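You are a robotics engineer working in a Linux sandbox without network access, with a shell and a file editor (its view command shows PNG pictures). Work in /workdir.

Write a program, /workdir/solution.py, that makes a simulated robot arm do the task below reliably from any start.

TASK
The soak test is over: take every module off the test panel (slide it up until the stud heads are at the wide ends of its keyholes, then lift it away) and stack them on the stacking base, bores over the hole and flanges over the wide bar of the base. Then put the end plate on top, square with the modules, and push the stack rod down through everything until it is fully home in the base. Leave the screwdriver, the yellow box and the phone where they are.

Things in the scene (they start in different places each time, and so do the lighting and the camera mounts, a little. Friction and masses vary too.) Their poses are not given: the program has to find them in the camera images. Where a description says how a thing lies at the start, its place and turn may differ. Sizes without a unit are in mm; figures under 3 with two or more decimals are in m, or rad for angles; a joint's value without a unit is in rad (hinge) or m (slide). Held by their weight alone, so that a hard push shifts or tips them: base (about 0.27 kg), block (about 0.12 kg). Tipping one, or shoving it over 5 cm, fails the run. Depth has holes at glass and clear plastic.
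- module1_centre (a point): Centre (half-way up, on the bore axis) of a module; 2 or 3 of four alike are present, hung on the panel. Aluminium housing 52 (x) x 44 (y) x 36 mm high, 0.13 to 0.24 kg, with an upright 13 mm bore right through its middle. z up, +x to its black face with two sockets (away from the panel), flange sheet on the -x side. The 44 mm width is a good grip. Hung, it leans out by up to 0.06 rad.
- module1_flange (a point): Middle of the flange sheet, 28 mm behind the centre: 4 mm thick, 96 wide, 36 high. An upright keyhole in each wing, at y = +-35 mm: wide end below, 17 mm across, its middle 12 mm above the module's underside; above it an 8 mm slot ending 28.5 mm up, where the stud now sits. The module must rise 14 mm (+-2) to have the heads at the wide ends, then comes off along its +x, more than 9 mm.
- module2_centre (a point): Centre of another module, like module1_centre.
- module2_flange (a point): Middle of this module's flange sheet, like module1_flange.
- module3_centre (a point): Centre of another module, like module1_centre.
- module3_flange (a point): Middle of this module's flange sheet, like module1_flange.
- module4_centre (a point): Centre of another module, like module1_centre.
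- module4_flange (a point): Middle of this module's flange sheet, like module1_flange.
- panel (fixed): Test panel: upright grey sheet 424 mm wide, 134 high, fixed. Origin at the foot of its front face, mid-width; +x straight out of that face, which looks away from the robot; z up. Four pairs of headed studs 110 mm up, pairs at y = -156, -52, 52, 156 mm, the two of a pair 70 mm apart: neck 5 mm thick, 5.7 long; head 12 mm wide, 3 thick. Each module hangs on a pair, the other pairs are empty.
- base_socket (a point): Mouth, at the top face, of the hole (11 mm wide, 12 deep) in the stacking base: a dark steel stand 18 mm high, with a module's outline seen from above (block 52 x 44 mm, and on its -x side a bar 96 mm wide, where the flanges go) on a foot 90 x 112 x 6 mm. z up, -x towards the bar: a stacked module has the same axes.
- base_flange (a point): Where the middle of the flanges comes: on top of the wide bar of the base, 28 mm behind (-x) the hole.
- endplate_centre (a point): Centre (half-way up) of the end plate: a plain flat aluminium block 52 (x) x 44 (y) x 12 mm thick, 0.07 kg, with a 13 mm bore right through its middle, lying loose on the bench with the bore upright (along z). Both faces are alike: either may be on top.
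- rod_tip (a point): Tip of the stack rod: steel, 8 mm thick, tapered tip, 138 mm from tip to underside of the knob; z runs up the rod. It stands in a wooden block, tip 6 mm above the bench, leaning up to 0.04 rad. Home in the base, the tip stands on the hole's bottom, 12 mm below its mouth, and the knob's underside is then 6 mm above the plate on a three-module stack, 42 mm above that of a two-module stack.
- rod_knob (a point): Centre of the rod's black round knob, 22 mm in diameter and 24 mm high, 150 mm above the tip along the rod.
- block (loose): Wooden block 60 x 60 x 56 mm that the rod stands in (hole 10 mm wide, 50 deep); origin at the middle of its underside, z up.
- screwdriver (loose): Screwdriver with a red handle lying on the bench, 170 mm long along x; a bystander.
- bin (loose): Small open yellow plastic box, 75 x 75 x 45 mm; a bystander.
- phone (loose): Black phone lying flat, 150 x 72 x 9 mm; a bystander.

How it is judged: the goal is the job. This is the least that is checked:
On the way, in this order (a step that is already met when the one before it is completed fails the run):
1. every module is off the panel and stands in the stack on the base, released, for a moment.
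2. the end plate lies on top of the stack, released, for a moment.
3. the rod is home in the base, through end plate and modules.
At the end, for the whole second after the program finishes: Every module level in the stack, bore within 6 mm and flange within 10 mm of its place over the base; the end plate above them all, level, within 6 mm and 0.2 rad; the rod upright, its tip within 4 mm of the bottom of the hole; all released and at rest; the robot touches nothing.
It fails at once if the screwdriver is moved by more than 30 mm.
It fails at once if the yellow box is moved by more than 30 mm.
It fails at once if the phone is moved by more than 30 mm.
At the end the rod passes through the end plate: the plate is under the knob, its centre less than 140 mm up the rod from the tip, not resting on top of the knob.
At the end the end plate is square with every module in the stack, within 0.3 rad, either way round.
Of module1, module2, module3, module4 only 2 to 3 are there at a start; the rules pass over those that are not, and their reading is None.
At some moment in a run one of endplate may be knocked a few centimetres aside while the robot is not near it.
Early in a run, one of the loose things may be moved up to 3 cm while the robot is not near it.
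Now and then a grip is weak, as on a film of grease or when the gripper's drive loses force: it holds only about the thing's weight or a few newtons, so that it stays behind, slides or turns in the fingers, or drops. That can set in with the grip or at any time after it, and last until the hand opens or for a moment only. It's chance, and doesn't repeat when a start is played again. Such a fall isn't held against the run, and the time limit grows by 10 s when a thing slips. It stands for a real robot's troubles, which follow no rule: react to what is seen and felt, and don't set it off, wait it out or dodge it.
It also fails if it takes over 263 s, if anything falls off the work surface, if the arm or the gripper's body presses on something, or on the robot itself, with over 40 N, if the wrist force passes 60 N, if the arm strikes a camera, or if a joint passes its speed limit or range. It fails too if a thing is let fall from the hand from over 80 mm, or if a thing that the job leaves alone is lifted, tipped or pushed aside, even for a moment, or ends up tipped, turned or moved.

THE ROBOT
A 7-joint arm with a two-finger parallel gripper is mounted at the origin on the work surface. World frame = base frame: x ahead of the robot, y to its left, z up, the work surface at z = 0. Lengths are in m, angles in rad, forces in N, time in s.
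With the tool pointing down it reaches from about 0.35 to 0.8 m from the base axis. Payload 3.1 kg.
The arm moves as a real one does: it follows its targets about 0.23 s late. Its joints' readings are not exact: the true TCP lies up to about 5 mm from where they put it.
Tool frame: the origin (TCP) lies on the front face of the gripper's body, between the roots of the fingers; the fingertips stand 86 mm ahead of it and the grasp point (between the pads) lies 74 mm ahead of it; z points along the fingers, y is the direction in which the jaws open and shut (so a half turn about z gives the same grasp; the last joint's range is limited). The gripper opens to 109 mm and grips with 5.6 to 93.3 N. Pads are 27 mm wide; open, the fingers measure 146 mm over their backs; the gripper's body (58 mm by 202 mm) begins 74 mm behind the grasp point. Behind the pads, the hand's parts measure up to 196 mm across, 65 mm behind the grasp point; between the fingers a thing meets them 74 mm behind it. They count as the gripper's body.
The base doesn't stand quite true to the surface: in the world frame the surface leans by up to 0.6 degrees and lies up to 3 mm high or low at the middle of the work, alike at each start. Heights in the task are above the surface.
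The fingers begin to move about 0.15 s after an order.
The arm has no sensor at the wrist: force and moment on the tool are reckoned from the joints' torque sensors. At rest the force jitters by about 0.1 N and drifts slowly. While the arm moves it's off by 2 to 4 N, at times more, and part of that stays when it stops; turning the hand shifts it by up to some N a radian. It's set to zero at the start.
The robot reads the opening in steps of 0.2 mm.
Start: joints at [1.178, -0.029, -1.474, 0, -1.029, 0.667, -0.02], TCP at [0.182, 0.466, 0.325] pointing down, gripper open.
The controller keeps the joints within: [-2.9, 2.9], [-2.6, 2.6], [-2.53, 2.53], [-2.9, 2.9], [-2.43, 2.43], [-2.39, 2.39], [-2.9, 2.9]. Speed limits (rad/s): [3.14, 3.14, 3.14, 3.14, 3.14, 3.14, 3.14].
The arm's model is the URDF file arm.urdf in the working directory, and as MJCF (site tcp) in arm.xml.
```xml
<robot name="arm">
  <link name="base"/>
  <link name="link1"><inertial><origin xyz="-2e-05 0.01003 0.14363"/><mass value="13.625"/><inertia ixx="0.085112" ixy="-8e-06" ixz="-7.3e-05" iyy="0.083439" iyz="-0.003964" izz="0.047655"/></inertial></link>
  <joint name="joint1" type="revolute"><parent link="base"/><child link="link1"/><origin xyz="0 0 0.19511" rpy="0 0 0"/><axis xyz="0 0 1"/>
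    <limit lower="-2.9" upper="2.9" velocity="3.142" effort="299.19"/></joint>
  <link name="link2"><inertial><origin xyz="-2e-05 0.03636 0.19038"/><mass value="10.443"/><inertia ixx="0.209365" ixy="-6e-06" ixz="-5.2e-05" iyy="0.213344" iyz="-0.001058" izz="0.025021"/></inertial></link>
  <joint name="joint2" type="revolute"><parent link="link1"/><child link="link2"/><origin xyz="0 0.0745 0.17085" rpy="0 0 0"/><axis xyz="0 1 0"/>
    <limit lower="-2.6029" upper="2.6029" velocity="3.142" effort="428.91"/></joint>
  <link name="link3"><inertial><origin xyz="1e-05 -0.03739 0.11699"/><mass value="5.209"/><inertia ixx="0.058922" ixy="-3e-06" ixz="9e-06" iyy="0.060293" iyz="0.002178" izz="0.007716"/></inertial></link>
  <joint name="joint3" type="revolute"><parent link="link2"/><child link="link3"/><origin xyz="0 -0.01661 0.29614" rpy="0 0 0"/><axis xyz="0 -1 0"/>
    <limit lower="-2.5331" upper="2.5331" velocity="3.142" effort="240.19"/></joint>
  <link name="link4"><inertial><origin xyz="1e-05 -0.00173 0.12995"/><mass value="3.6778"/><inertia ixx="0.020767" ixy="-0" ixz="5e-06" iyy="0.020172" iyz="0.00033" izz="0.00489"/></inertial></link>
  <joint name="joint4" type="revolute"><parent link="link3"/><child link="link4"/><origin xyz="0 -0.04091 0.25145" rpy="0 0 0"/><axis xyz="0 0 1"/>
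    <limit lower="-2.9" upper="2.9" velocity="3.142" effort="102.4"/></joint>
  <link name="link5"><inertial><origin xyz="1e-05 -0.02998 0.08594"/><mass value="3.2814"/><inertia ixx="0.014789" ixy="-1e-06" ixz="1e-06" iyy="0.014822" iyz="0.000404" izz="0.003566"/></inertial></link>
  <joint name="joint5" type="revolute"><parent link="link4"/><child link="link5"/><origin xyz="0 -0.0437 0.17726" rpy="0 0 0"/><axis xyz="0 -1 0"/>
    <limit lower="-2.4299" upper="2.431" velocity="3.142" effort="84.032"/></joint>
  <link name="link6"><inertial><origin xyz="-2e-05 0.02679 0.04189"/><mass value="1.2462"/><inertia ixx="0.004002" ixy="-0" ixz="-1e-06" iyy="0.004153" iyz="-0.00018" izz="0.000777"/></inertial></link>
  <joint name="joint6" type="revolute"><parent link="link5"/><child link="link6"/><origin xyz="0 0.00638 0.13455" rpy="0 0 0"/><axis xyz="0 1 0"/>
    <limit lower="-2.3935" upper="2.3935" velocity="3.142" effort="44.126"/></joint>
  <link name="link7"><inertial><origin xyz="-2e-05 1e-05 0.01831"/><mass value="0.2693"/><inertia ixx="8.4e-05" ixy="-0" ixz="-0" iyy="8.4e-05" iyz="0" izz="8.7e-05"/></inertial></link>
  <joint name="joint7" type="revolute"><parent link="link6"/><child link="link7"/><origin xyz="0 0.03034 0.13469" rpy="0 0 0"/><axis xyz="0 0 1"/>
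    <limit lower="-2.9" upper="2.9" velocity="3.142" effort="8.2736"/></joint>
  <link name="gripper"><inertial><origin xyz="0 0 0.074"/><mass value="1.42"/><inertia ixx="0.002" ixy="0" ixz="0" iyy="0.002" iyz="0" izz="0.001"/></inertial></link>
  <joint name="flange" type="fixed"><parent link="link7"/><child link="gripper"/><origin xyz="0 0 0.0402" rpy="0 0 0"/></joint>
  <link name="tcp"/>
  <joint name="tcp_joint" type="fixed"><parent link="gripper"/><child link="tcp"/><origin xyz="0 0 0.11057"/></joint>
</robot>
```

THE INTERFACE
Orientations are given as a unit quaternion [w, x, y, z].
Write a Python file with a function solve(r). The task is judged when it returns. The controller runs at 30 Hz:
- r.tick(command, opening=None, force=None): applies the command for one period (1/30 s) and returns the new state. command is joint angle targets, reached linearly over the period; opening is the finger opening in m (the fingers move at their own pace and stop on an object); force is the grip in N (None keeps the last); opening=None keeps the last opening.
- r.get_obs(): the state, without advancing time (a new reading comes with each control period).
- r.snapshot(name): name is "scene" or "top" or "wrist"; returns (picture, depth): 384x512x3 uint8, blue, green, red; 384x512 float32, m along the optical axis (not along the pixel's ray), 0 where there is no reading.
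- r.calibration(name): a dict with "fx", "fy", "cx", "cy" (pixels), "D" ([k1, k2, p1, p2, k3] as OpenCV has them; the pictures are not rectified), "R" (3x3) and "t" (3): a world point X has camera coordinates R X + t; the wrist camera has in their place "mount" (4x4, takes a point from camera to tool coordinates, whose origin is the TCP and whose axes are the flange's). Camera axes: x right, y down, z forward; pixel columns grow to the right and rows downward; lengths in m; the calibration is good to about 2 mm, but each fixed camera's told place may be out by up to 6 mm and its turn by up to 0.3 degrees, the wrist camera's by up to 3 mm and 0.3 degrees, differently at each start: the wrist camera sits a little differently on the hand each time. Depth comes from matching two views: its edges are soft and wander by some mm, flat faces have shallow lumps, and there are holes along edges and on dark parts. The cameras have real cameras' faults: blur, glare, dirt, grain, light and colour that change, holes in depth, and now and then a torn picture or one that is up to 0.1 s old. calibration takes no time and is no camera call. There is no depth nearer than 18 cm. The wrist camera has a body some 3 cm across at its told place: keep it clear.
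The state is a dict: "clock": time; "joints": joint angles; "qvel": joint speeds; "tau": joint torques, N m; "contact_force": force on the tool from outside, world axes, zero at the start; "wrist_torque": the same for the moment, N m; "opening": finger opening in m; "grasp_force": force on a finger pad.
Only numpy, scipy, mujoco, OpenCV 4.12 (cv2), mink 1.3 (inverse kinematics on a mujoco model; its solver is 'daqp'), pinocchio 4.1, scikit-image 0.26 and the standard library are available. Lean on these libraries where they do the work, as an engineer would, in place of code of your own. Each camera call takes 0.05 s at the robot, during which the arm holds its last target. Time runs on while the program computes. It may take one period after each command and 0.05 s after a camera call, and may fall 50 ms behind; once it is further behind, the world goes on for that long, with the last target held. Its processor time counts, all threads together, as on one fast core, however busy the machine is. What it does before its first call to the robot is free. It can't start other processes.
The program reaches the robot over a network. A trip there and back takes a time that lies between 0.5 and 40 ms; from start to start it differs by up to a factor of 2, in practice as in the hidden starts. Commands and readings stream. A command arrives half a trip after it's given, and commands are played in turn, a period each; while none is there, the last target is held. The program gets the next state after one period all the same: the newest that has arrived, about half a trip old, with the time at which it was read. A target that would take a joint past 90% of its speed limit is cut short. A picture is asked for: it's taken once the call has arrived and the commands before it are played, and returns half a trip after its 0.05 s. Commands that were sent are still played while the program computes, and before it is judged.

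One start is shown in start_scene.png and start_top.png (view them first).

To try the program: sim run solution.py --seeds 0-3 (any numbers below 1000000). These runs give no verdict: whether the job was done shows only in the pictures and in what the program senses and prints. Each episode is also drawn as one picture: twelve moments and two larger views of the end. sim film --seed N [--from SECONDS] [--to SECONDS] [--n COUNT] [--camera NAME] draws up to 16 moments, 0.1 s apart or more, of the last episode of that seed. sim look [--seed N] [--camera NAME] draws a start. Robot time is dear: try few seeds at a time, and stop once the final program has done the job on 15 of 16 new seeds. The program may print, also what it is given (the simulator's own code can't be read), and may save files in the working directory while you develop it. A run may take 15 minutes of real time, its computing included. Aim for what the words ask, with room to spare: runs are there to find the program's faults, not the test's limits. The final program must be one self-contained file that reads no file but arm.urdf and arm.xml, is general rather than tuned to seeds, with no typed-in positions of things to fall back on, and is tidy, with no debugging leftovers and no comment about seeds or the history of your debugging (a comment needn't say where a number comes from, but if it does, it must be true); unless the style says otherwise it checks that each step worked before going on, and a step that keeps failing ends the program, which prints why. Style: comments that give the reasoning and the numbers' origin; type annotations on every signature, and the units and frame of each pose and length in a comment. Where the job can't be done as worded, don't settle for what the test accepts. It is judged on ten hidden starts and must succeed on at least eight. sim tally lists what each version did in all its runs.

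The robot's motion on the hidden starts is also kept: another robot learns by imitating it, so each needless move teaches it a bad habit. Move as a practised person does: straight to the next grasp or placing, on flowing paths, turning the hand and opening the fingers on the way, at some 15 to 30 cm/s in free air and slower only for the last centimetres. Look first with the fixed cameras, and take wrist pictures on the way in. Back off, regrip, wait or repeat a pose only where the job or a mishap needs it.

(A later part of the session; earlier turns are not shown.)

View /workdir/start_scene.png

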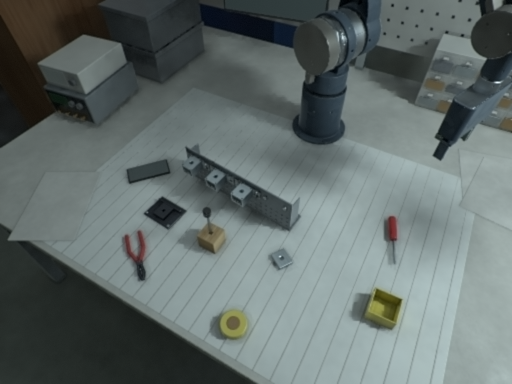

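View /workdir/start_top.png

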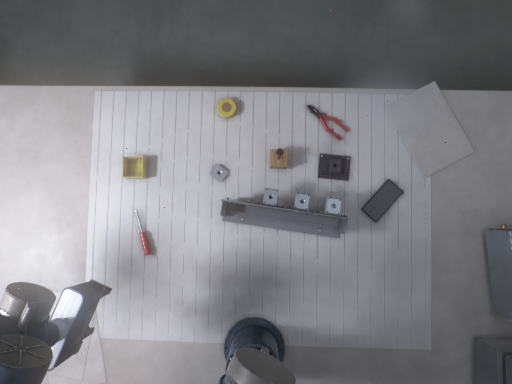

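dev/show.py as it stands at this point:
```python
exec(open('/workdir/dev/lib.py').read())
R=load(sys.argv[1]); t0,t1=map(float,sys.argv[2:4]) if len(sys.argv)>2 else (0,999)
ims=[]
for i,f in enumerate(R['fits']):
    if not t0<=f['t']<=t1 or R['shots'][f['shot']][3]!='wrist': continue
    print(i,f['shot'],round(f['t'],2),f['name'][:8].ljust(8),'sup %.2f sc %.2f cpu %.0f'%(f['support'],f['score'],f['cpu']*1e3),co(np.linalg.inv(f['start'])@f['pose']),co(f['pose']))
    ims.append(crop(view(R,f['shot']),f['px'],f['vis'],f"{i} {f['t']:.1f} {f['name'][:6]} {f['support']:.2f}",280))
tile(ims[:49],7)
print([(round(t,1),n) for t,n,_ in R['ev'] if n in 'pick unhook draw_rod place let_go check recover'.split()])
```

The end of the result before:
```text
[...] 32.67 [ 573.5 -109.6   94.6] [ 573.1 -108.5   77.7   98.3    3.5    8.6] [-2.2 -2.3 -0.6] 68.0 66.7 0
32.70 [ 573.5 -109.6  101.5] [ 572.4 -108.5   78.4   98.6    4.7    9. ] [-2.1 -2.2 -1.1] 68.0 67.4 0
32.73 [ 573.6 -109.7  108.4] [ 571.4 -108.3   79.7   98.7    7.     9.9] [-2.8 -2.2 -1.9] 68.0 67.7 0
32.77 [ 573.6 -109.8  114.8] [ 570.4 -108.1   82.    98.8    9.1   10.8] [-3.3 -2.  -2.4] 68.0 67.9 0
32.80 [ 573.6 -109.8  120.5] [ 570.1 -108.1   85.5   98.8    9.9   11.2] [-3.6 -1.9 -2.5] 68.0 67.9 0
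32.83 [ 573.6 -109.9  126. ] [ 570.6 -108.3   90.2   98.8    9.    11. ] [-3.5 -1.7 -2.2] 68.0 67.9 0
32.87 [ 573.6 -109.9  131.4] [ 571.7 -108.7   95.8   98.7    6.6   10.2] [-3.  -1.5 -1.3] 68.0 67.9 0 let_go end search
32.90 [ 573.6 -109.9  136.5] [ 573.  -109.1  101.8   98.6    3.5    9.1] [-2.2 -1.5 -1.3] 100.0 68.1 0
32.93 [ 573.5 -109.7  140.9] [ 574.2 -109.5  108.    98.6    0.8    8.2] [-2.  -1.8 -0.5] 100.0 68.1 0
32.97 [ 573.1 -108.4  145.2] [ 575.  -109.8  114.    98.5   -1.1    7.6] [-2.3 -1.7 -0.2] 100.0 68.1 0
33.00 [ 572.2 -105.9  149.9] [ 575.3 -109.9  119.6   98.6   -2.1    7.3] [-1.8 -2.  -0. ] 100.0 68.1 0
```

```bash
cd /workdir && python3 dev/show.py 11 0 20
```

View /workdir/pics/v.png

```text
0 0 0.0 <lambda> sup 0.88 sc 0.82 cpu 20 [-1.86 -0.44 -0.69  0.    0.    0.  ] [ 180.35  462.01  245.82 1198.22   10.34    1.65]
11 5 3.33 edges_th sup 0.83 sc 0.64 cpu 21 [ 4.17 -2.75  0.   11.78  2.93  0.  ] [505.62 -61.87  98.96 228.75   3.96  12.49]
12 6 4.12 edges_th sup 0.62 sc 0.52 cpu 23 [-0.26 -0.17  0.   -1.85 10.65  0.  ] [505.4  -62.1   98.84 227.08  12.6   14.61]
13 6 4.15 edges_th sup 0.26 sc 0.24 cpu 21 [ 1.1  -0.53  0.   -8.76  0.64  0.  ] [522.72 -57.88  98.8  220.05   2.69  14.59]
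14 7 4.23 edges_th sup 0.62 sc 0.54 cpu 20 [-0.16  0.01  0.    2.5  10.54  0.  ] [505.25 -62.13  98.77 229.75  11.92  14.03]
15 7 4.27 edges_th sup 0.27 sc 0.25 cpu 21 [ 0.89 -0.69  0.   -6.49  2.05  0.  ] [520.35 -58.32  98.75 220.66   3.56  14.01]
16 8 5.49 edges_th sup 0.58 sc 0.49 cpu 16 [ 0.28  0.09  0.    0.   -0.   -0.  ] [505.8  -62.01 100.5  246.28 866.57  21.72]
17 9 6.24 edges_th sup 0.56 sc 0.47 cpu 19 [-0.02  0.03  0.    0.    0.    0.  ] [506.08 -62.2  114.22 245.59 865.31  21.55]
18 10 8.46 edges_th sup 0.44 sc 0.44 cpu 18 [-0.09  0.07  0.    0.    0.    0.  ] [ 532.45 -315.16   87.63  303.97  804.25   18.54]
19 10 8.49 base_edg sup 0.65 sc 0.68 cpu 30 [ 0.66 -0.35  0.   12.56 -0.   -0.  ] [ 535.43 -317.48   13.87  302.85   -1.62   14.83]
20 11 8.92 edges_th sup 0.50 sc 0.46 cpu 18 [-0.13  0.11  0.    0.    0.    0.  ] [ 535.31 -317.74   57.18  311.23  797.28   17.8 ]
21 11 8.95 base_edg sup 0.43 sc 0.53 cpu 37 [ 1.64 -0.59  0.    7.42 -0.   -0.  ] [ 537.16 -317.56   15.2   310.18   -6.6    14.47]
22 11 8.98 base_edg sup 0.39 sc 0.52 cpu 33 [-7.72 -1.22 -0.    7.51  0.   -0.  ] [ 537.22 -317.45   15.2   310.3    -6.6    14.47]
23 12 10.33 base_edg sup 0.52 sc 0.54 cpu 27 [ 0.73 -0.79 -0.   -5.92  0.    0.  ] [ 538.1  -318.09   15.46  304.16   -6.81   14.61]
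24 12 10.37 base_edg sup 0.43 sc 0.50 cpu 29 [-8.61 -1.35  0.   -4.14  0.    0.  ] [ 538.16 -317.94   15.46  305.97   -6.84   14.6 ]
25 12 10.4 edges_th sup 0.43 sc 0.41 cpu 23 [ 3.05  0.06  0.   -0.78  0.    0.  ] [ 539.39 -316.83   33.48  308.3    -6.88   14.58]
26 12 10.43 edges_th sup 0.39 sc 0.40 cpu 22 [  4.74  -1.33  -0.   -96.65   0.     0.  ] [ 539.42 -316.87   33.48  312.46   -6.94   14.56]
27 13 12.55 edges_th sup 0.69 sc 0.56 cpu 18 [0.53 0.26 0.   2.86 2.18 0.  ] [482.03  39.51 100.63 232.65   2.59   9.26]
28 14 12.91 edges_th sup 0.75 sc 0.56 cpu 18 [-0.25 -0.05 -0.   -0.5  -0.98  0.  ] [481.8   39.4  100.71 232.14  -0.14   9.05]
29 15 13.86 edges_th sup 0.74 sc 0.64 cpu 14 [0.06 0.03 0.   0.   0.   0.  ] [482.72  39.68 103.22 233.07  53.21   8.66]
30 16 14.62 edges_th sup 0.74 sc 0.64 cpu 12 [-0.01 -0.02  0.    0.    0.    0.  ] [482.72  39.41 116.07 232.75  53.76   8.87]
31 17 17.07 edges_th sup 0.81 sc 0.71 cpu 19 [0.06 0.09 0.   0.   0.   0.  ] [ 536.59 -316.11  131.17  300.22   -3.93   16.58]
32 17 17.1 base_edg sup 0.97 sc 0.81 cpu 22 [-1.83  0.58  0.   -2.09  0.    0.  ] [ 536.18 -318.08   14.88  302.05   -2.54    9.07]
33 18 17.55 edges_th sup 0.79 sc 0.72 cpu 20 [0.03 0.07 0.   0.   0.   0.  ] [ 537.26 -318.8    94.7   301.99   -5.91   10.86]
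34 18 17.58 base_edg sup 0.90 sc 0.81 cpu 26 [-0.34 -0.02 -0.    2.44 -0.    0.  ] [ 535.86 -318.2    14.91  304.47   -2.41    9.42]
35 19 19.18 base_edg sup 0.93 sc 0.82 cpu 22 [ 1.3  -1.24  0.   -3.03  0.    0.  ] [ 537.47 -319.     22.17  301.4    -5.06    6.42]
36 19 19.21 edges_th sup 0.79 sc 0.70 cpu 19 [ 1.04 -1.19  0.   -1.5   0.    0.  ] [ 537.94 -320.05   76.17  303.     -5.07    6.42]
[(0.0, 'pick'), (5.5, 'lift'), (6.6, 'place'), (9.7, 'let_go'), (10.2, 'seated'), (10.4, 'pick'), (13.9, 'lift'), (15.0, 'place'), (18.5, 'let_go'), (19.1, 'seated'), (19.2, 'pick'), (22.9, 'lift'), (24.1, 'place'), (27.9, 'let_go'), (28.5, 'seated'), (28.6, 'pick'), (31.7, 'lift'), (31.7, 'place'), (32.1, 'let_go'), (32.9, 'search'), (34.1, 'pick'), (37.1, 'lift'), (37.1, 'place'), (40.2, 'let_go'), (40.8, 'seated'), (41.0, 'pick'), (44.9, 'lift'), (45.5, 'place'), (52.3, 'let_go'), (52.9, 'seated')]
```

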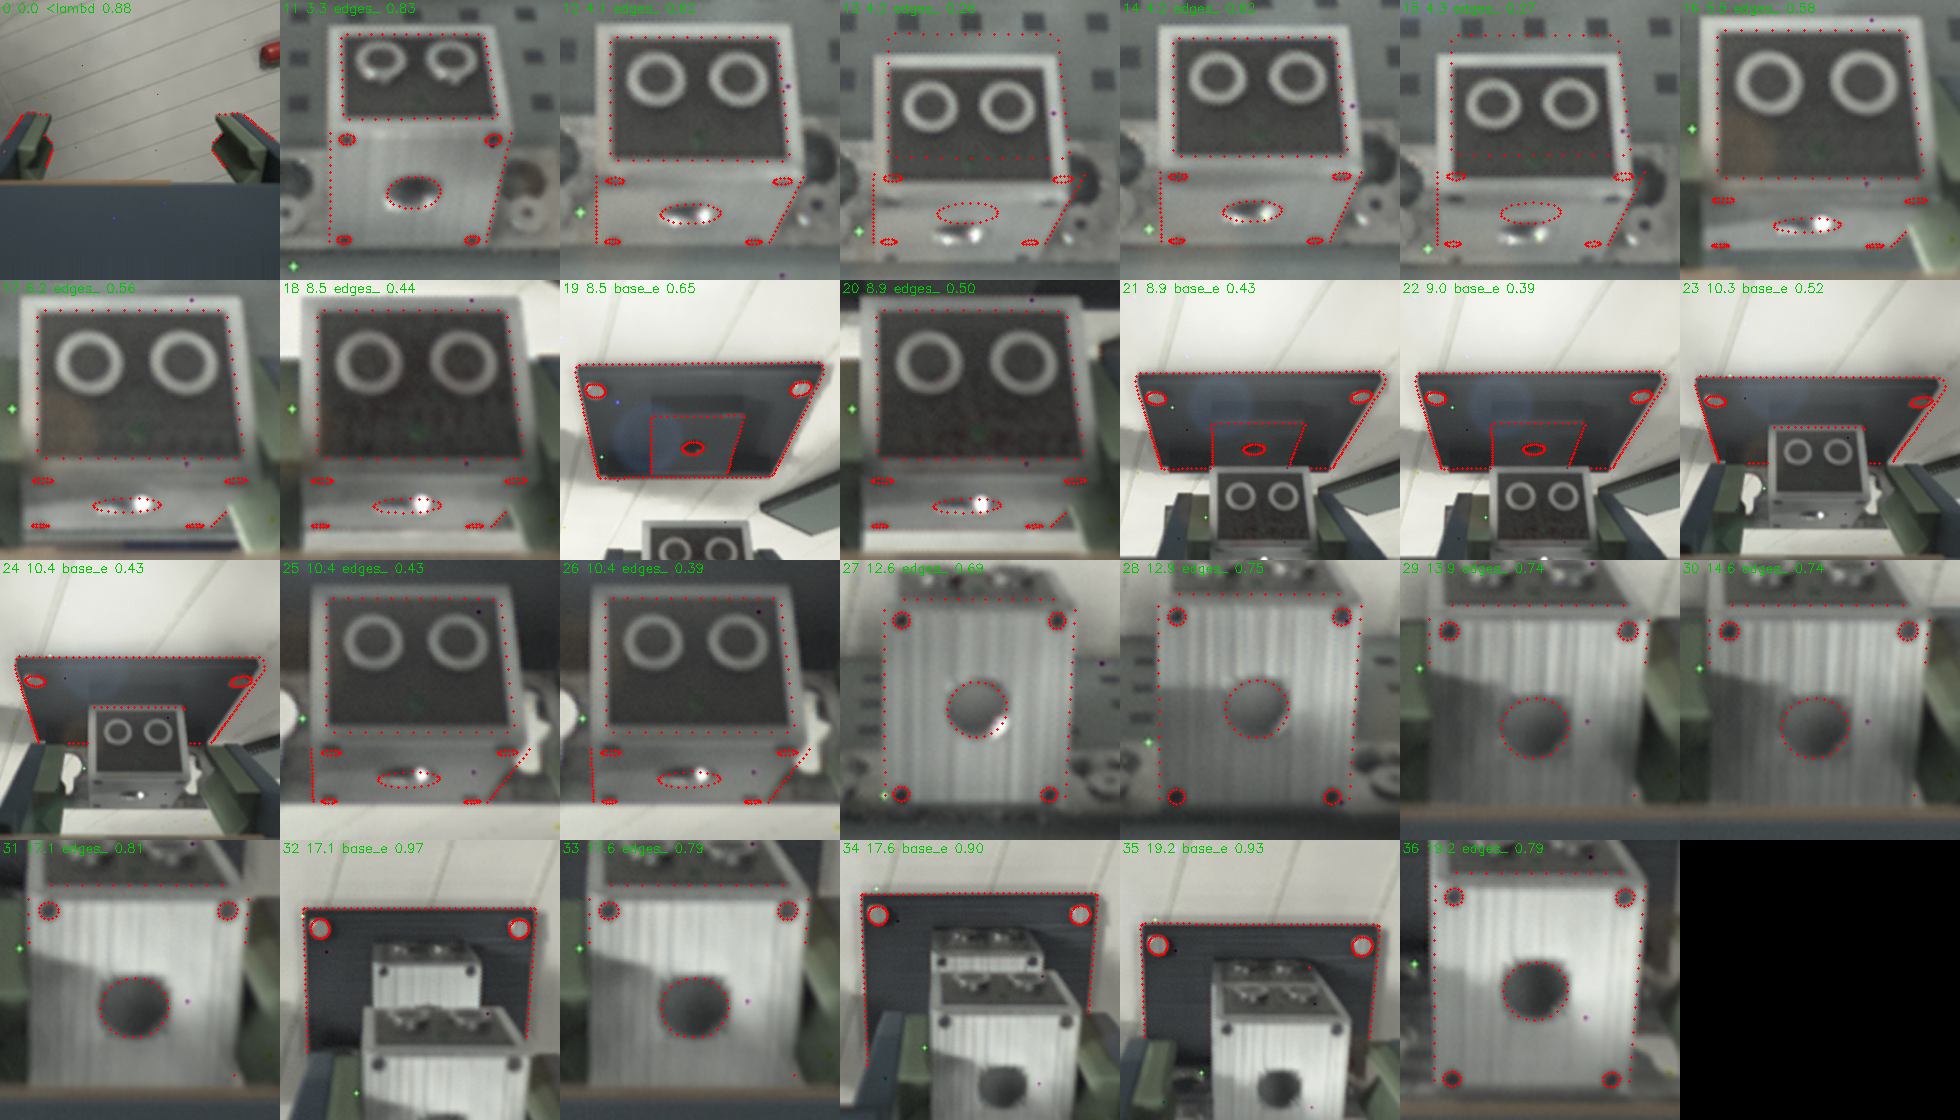

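```bash
cd /workdir && cat > /tmp/a.py <<'E'
exec(open('/workdir/dev/lib.py').read())
R=load(11); F=R['fits']
v=view(R,17); b=F[32]['pose']
f=fit_edges(v,module_edges,b@frame(z=18*MM),(2,2,0,0,0,30),F[32]['screens'][:7]); print('true first',co(np.linalg.inv(b)@f.pose),f.support)
def me(eye):
    edges=[]; d=np.linalg.norm(eye)
    if eye[2]-18*MM > 0.4*d:
        edges += [line((-24, y, 18), (26, y, 18)) for y in (22, -22)] + [circle((0, 0, 18), 7, 0, 24)]
        edges += [circle((x, y, 18), 1.9, 1, 14) for x in (22, -22) for y in (18, -18)]
    if eye[0] > 50 * MM:
        corners = [(26.3, 19, 15), (26.3, -19, 15), (26.3, -19, -15), (26.3, 19, -15)]
        sides = 4 if eye[0] > 0.6 * abs(eye[2]) else 1
        edges += [line(corners[i], corners[(i + 1) % 4], 1) for i in range(sides)]
    return np.vstack(edges)
ims=[]
for i in (11,12,16,18,20):
    f=F[i]; v=view(R,f['shot'])
    E=None
for i,T in ((25,F[25]['pose']),):
    v=view(R,F[i]['shot']); e=carry(np.linalg.inv(T),v.eye); print(e,e/np.linalg.norm(e))
    for sp in ((2.5,2.5,0,0,0,50),(2.5,2.5,2,0,0,50)):
        f=fit_edges(v,me,T,sp,F[i]['screens']); print(co(f.pose),f.support)
for i in (19,21,23,32,34):
    v=view(R,F[i]['shot']); e=carry(np.linalg.inv(F[i]['pose']),v.eye); print(e/np.linalg.norm(e))
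    for sp in ((2.5,2.5,0,0,0,30),(2.5,2.5,2,0,0,30),(2.5,2.5,2,10,10,30)):
        f=fit_edges(v,base_edges,F[i]['pose'],sp,F[i]['screens']); print(i,co(np.linalg.inv(F[i]['pose'])@f.pose),'%.2f'%f.support)
    ims.append(crop(v,F[i]['px'],F[i]['vis'],'',620))
# rectified front faces
for i,T in ((25,F[25]['pose']),(11,F[11]['pose']@HUNG_LEAN),(12,F[12]['pose']@HUNG_LEAN)):
    v=view(R,F[i]['shot']); yy,zz=np.meshgrid(np.linspace(-31,31,620),np.linspace(31,-31,620))
    P=v.pixels(carry(T,np.dstack([yy*0+26.3,yy,zz])*MM)).astype(np.float32)
    im=cv2.remap(v.colour,P,None,cv2.INTER_CUBIC).clip(0,255).astype(np.uint8); im[10::50,::4]=(0,0,255); im[::4,10::50]=(0,0,255); ims.append(im)
tile([ims[k] for k in (0,1,2,5,6,7)],3)
E
python3 /tmp/a.py
```

View /workdir/pics/v.png

```text
true first [ 0.84 -0.1  18.    4.65  0.    0.  ] 0.7115384615384616
[0.19 0.02 0.06] [0.94 0.1  0.32]
[ 538.65 -314.89   33.51  236.28   -5.81   15.04] 0.6590909090909091
[ 534.97 -318.33   30.86  306.17   -6.84   14.6 ] 1.0
[0.81 0.1  0.57]
19 [-0.   0.   0.  -0.1  0.   0. ] 0.65
19 [-0.85 -0.13 -0.95  0.68 -0.    0.  ] 0.66
19 [-1.2  -0.19 -1.05 -0.62 14.12  0.62] 0.70
[0.88 0.1  0.47]
21 [ 0.    0.09  0.   -0.7   0.    0.  ] 0.42
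21 [-3.21  0.32 -2.64 -4.32  0.    0.  ] 0.69
21 [-2.96  0.26 -2.59 -4.9  -6.89  1.12] 0.72
[0.91 0.11 0.4 ]
23 [ 0.07  0.    0.    0.63  0.   -0.  ] 0.46
23 [-4.14  1.   -2.9  -1.23  0.    0.  ] 0.70
23 [-4.15  1.11 -2.95  1.02 -1.3  -2.72] 0.71
[0.3  0.07 0.95]
32 [ 0.06 -0.02  0.    0.72 -0.    0.  ] 0.96
32 [-0.17 -0.1  -1.26  0.9   0.    0.  ] 0.96
32 [-0.16 -0.08 -1.3   1.13  2.54 -1.51] 0.94
[0.33 0.08 0.94]
34 [-0.03 -0.01 -0.   -0.52  0.    0.  ] 0.91
34 [-0.22 -0.01 -1.14 -0.45  0.    0.  ] 0.91
34 [-0.22  0.01 -1.1  -1.26  4.17 -0.64] 0.92
```

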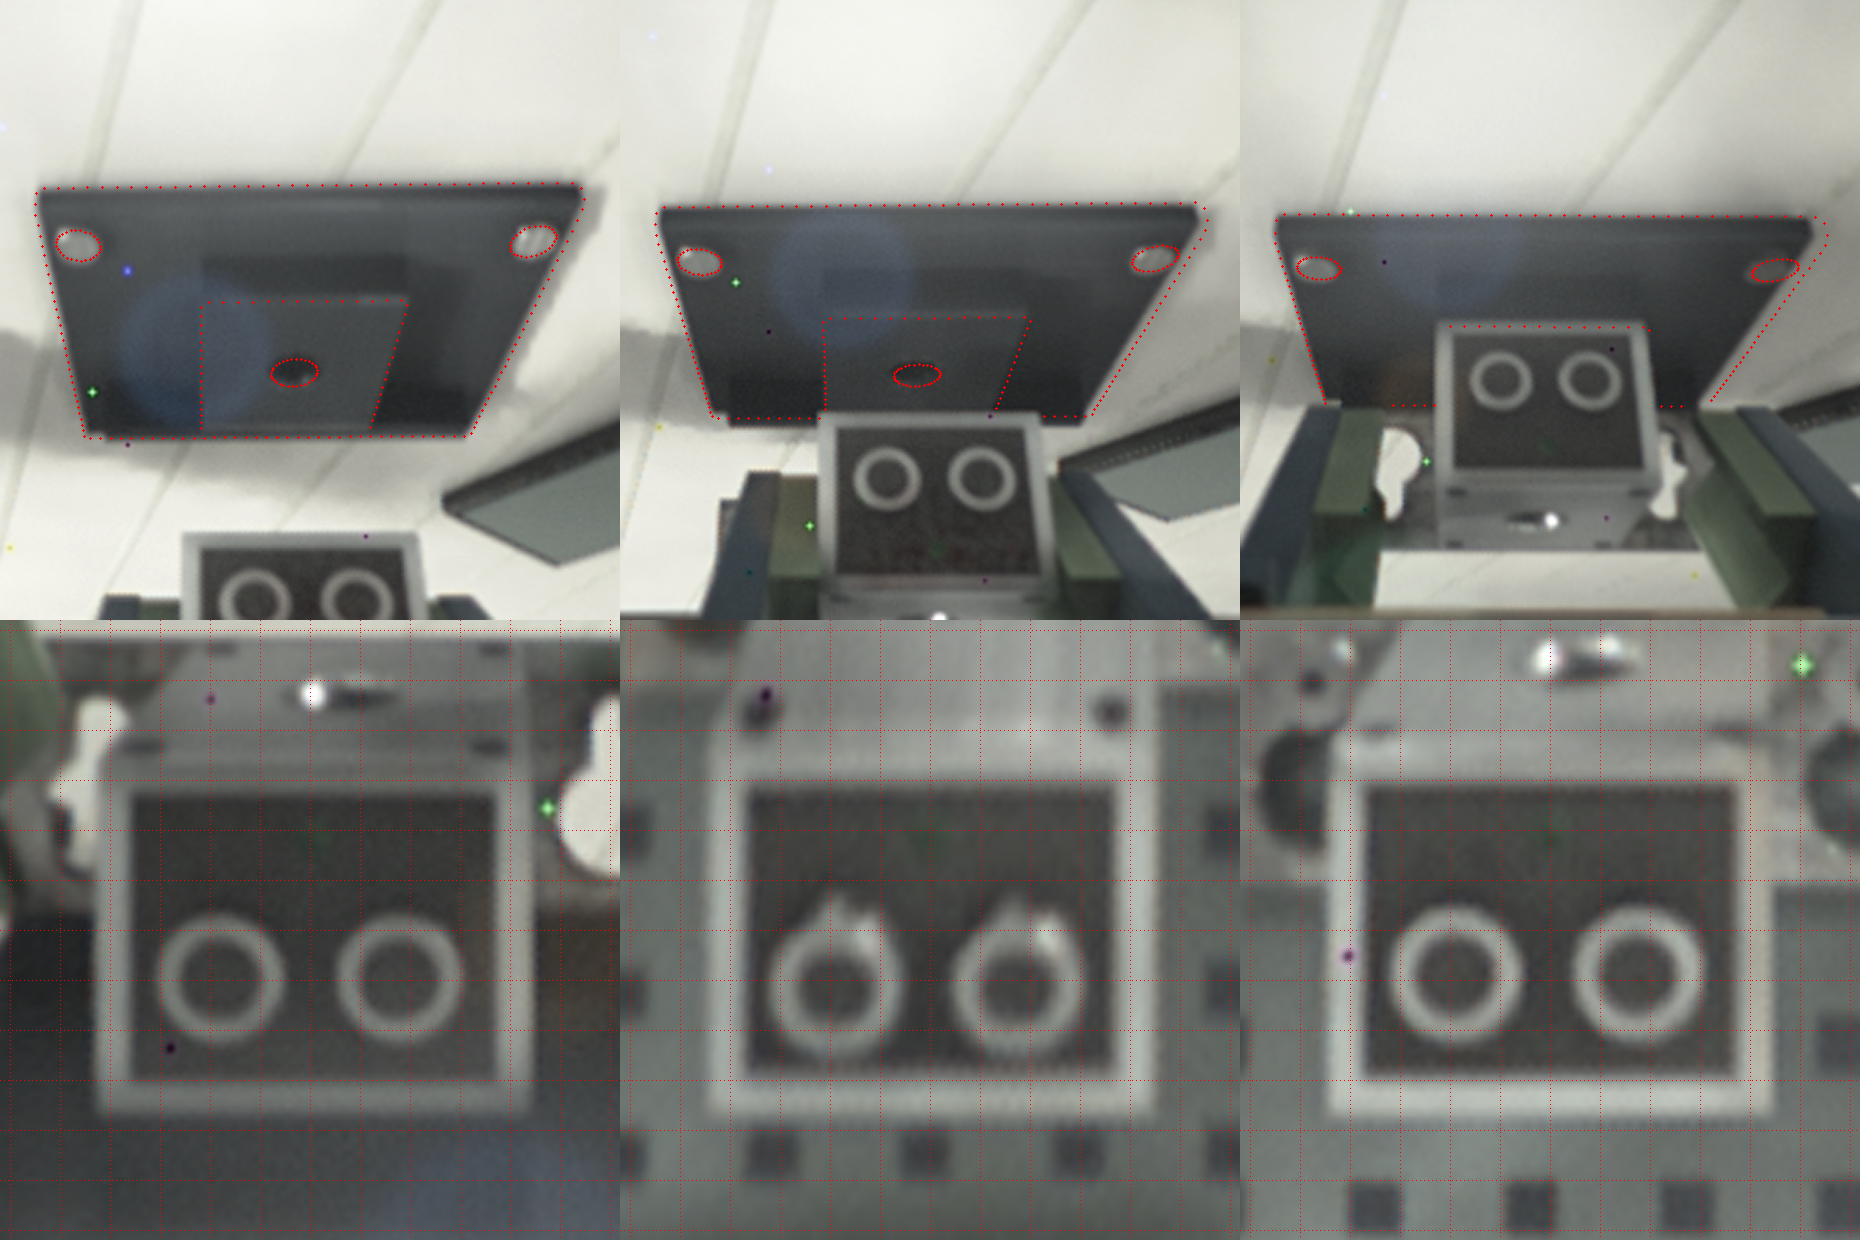

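```bash
cd /workdir && cat > /tmp/a.py <<'E'
exec(open('/workdir/dev/lib.py').read())
def mk(p):
    def fb(self):
        points = self.points(np.s_[::5, ::5])
        points = points[(np.abs(points[:, 2]) < 0.04) & (np.hypot(points[:, 0], points[:, 1]) < 0.9)]
        w=1/np.linalg.norm(points-self.eye,axis=1)**p
        basis = np.column_stack([points[:, :2], np.ones(len(points))])
        error = points[:, 2] - np.median(points[:, 2])
        for _ in range(5):
            keep = np.abs(error) <= 2.5 * np.median(np.abs(error))
            slope = np.linalg.lstsq((basis*w[:,None])[keep], (points[:, 2]*w)[keep], rcond=None)[0]
            error = points[:, 2] - basis @ slope
        normal = np.array([-slope[0], -slope[1], 1.0])
        return normal / np.linalg.norm(normal), float(slope[2] / np.linalg.norm(normal))
    return fb
for k in (11,10):
  R=load(k); F=R['fits']
  for i,f in enumerate(F):
    if f['name']!='base_edges' or R['shots'][f['shot']][3]!='wrist': continue
    v=view(R,f['shot']); g=fit_edges(v,base_edges,f['pose'],(3,3,3,0,0,30),f['screens']); e=carry(np.linalg.inv(g.pose),v.eye)
    out=[]
    for p in (0,1,2,3):
        View.fit_bench=mk(p); v=view(R,f['shot']); out.append(v.height_of(g.pose[:3,3])*1e3-18)
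    View.fit_bench=mk(0)
    print(k,i,'%.2f'%(e[2]/np.linalg.norm(e)),np.array(out),'%.2f %.2f'%(f['support'],g.support))
R=load(11); ims=[]
for s in (10,11,12,17):
    v=view(R,s); ims.append(cv2.applyColorMap(np.clip(np.nan_to_num(v.heights,nan=-1)*1e3*25+128,0,255).astype(np.uint8),cv2.COLORMAP_JET))
tile(ims,2)
E
python3 /tmp/a.py
```

View /workdir/pics/v.png

```text
11 19 0.58 [-0.99 -1.71 -2.75 -3.35] 0.65 0.67
11 21 0.47 [-2.63 -3.13 -3.44 -3.78] 0.43 0.69
11 22 0.47 [-2.64 -3.15 -3.46 -3.8 ] 0.39 0.69
11 23 0.40 [-2.92 -3.18 -3.61 -4.04] 0.52 0.70
11 24 0.40 [-2.9  -3.17 -3.6  -4.03] 0.43 0.71
11 32 0.95 [-1.36 -1.36 -1.37 -1.38] 0.97 0.95
11 34 0.94 [-1.23 -1.24 -1.26 -1.27] 0.90 0.92
11 35 0.93 [-1.01 -1.01 -1.01 -1.01] 0.93 0.90
11 42 0.96 [-1.55 -1.56 -1.58 -1.58] 0.96 0.98
11 44 0.95 [-1.11 -1.11 -1.11 -1.1 ] 0.99 0.99
11 45 0.95 [-1.52 -1.53 -1.53 -1.52] 0.93 0.93
11 88 0.97 [-2.05 -2.06 -2.07 -2.08] 0.97 0.97
11 90 0.96 [-1.45 -1.46 -1.47 -1.48] 0.96 0.97
11 91 0.96 [-1.38 -1.38 -1.39 -1.39] 0.94 0.93
11 101 0.98 [-2.77 -2.78 -2.79 -2.8 ] 0.97 0.99
11 103 0.98 [-2.55 -2.56 -2.57 -2.58] 0.97 0.95
11 104 0.96 [-2.   -2.02 -2.03 -2.04] 0.98 0.97
10 17 0.94 [-2.24 -2.25 -2.25 -2.26] 0.76 0.83
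10 19 0.92 [-1.98 -1.98 -1.98 -1.99] 0.71 0.81
10 20 0.92 [-1.95 -1.95 -1.96 -1.97] 0.83 0.91
10 27 0.95 [-3.36 -3.36 -3.36 -3.36] 0.80 0.90
10 29 0.94 [-2.39 -2.39 -2.4  -2.4 ] 0.84 0.92
10 30 0.94 [-2.46 -2.46 -2.47 -2.48] 0.82 0.91
10 47 0.80 [-2.67 -2.67 -2.67 -2.68] 0.82 0.96
```

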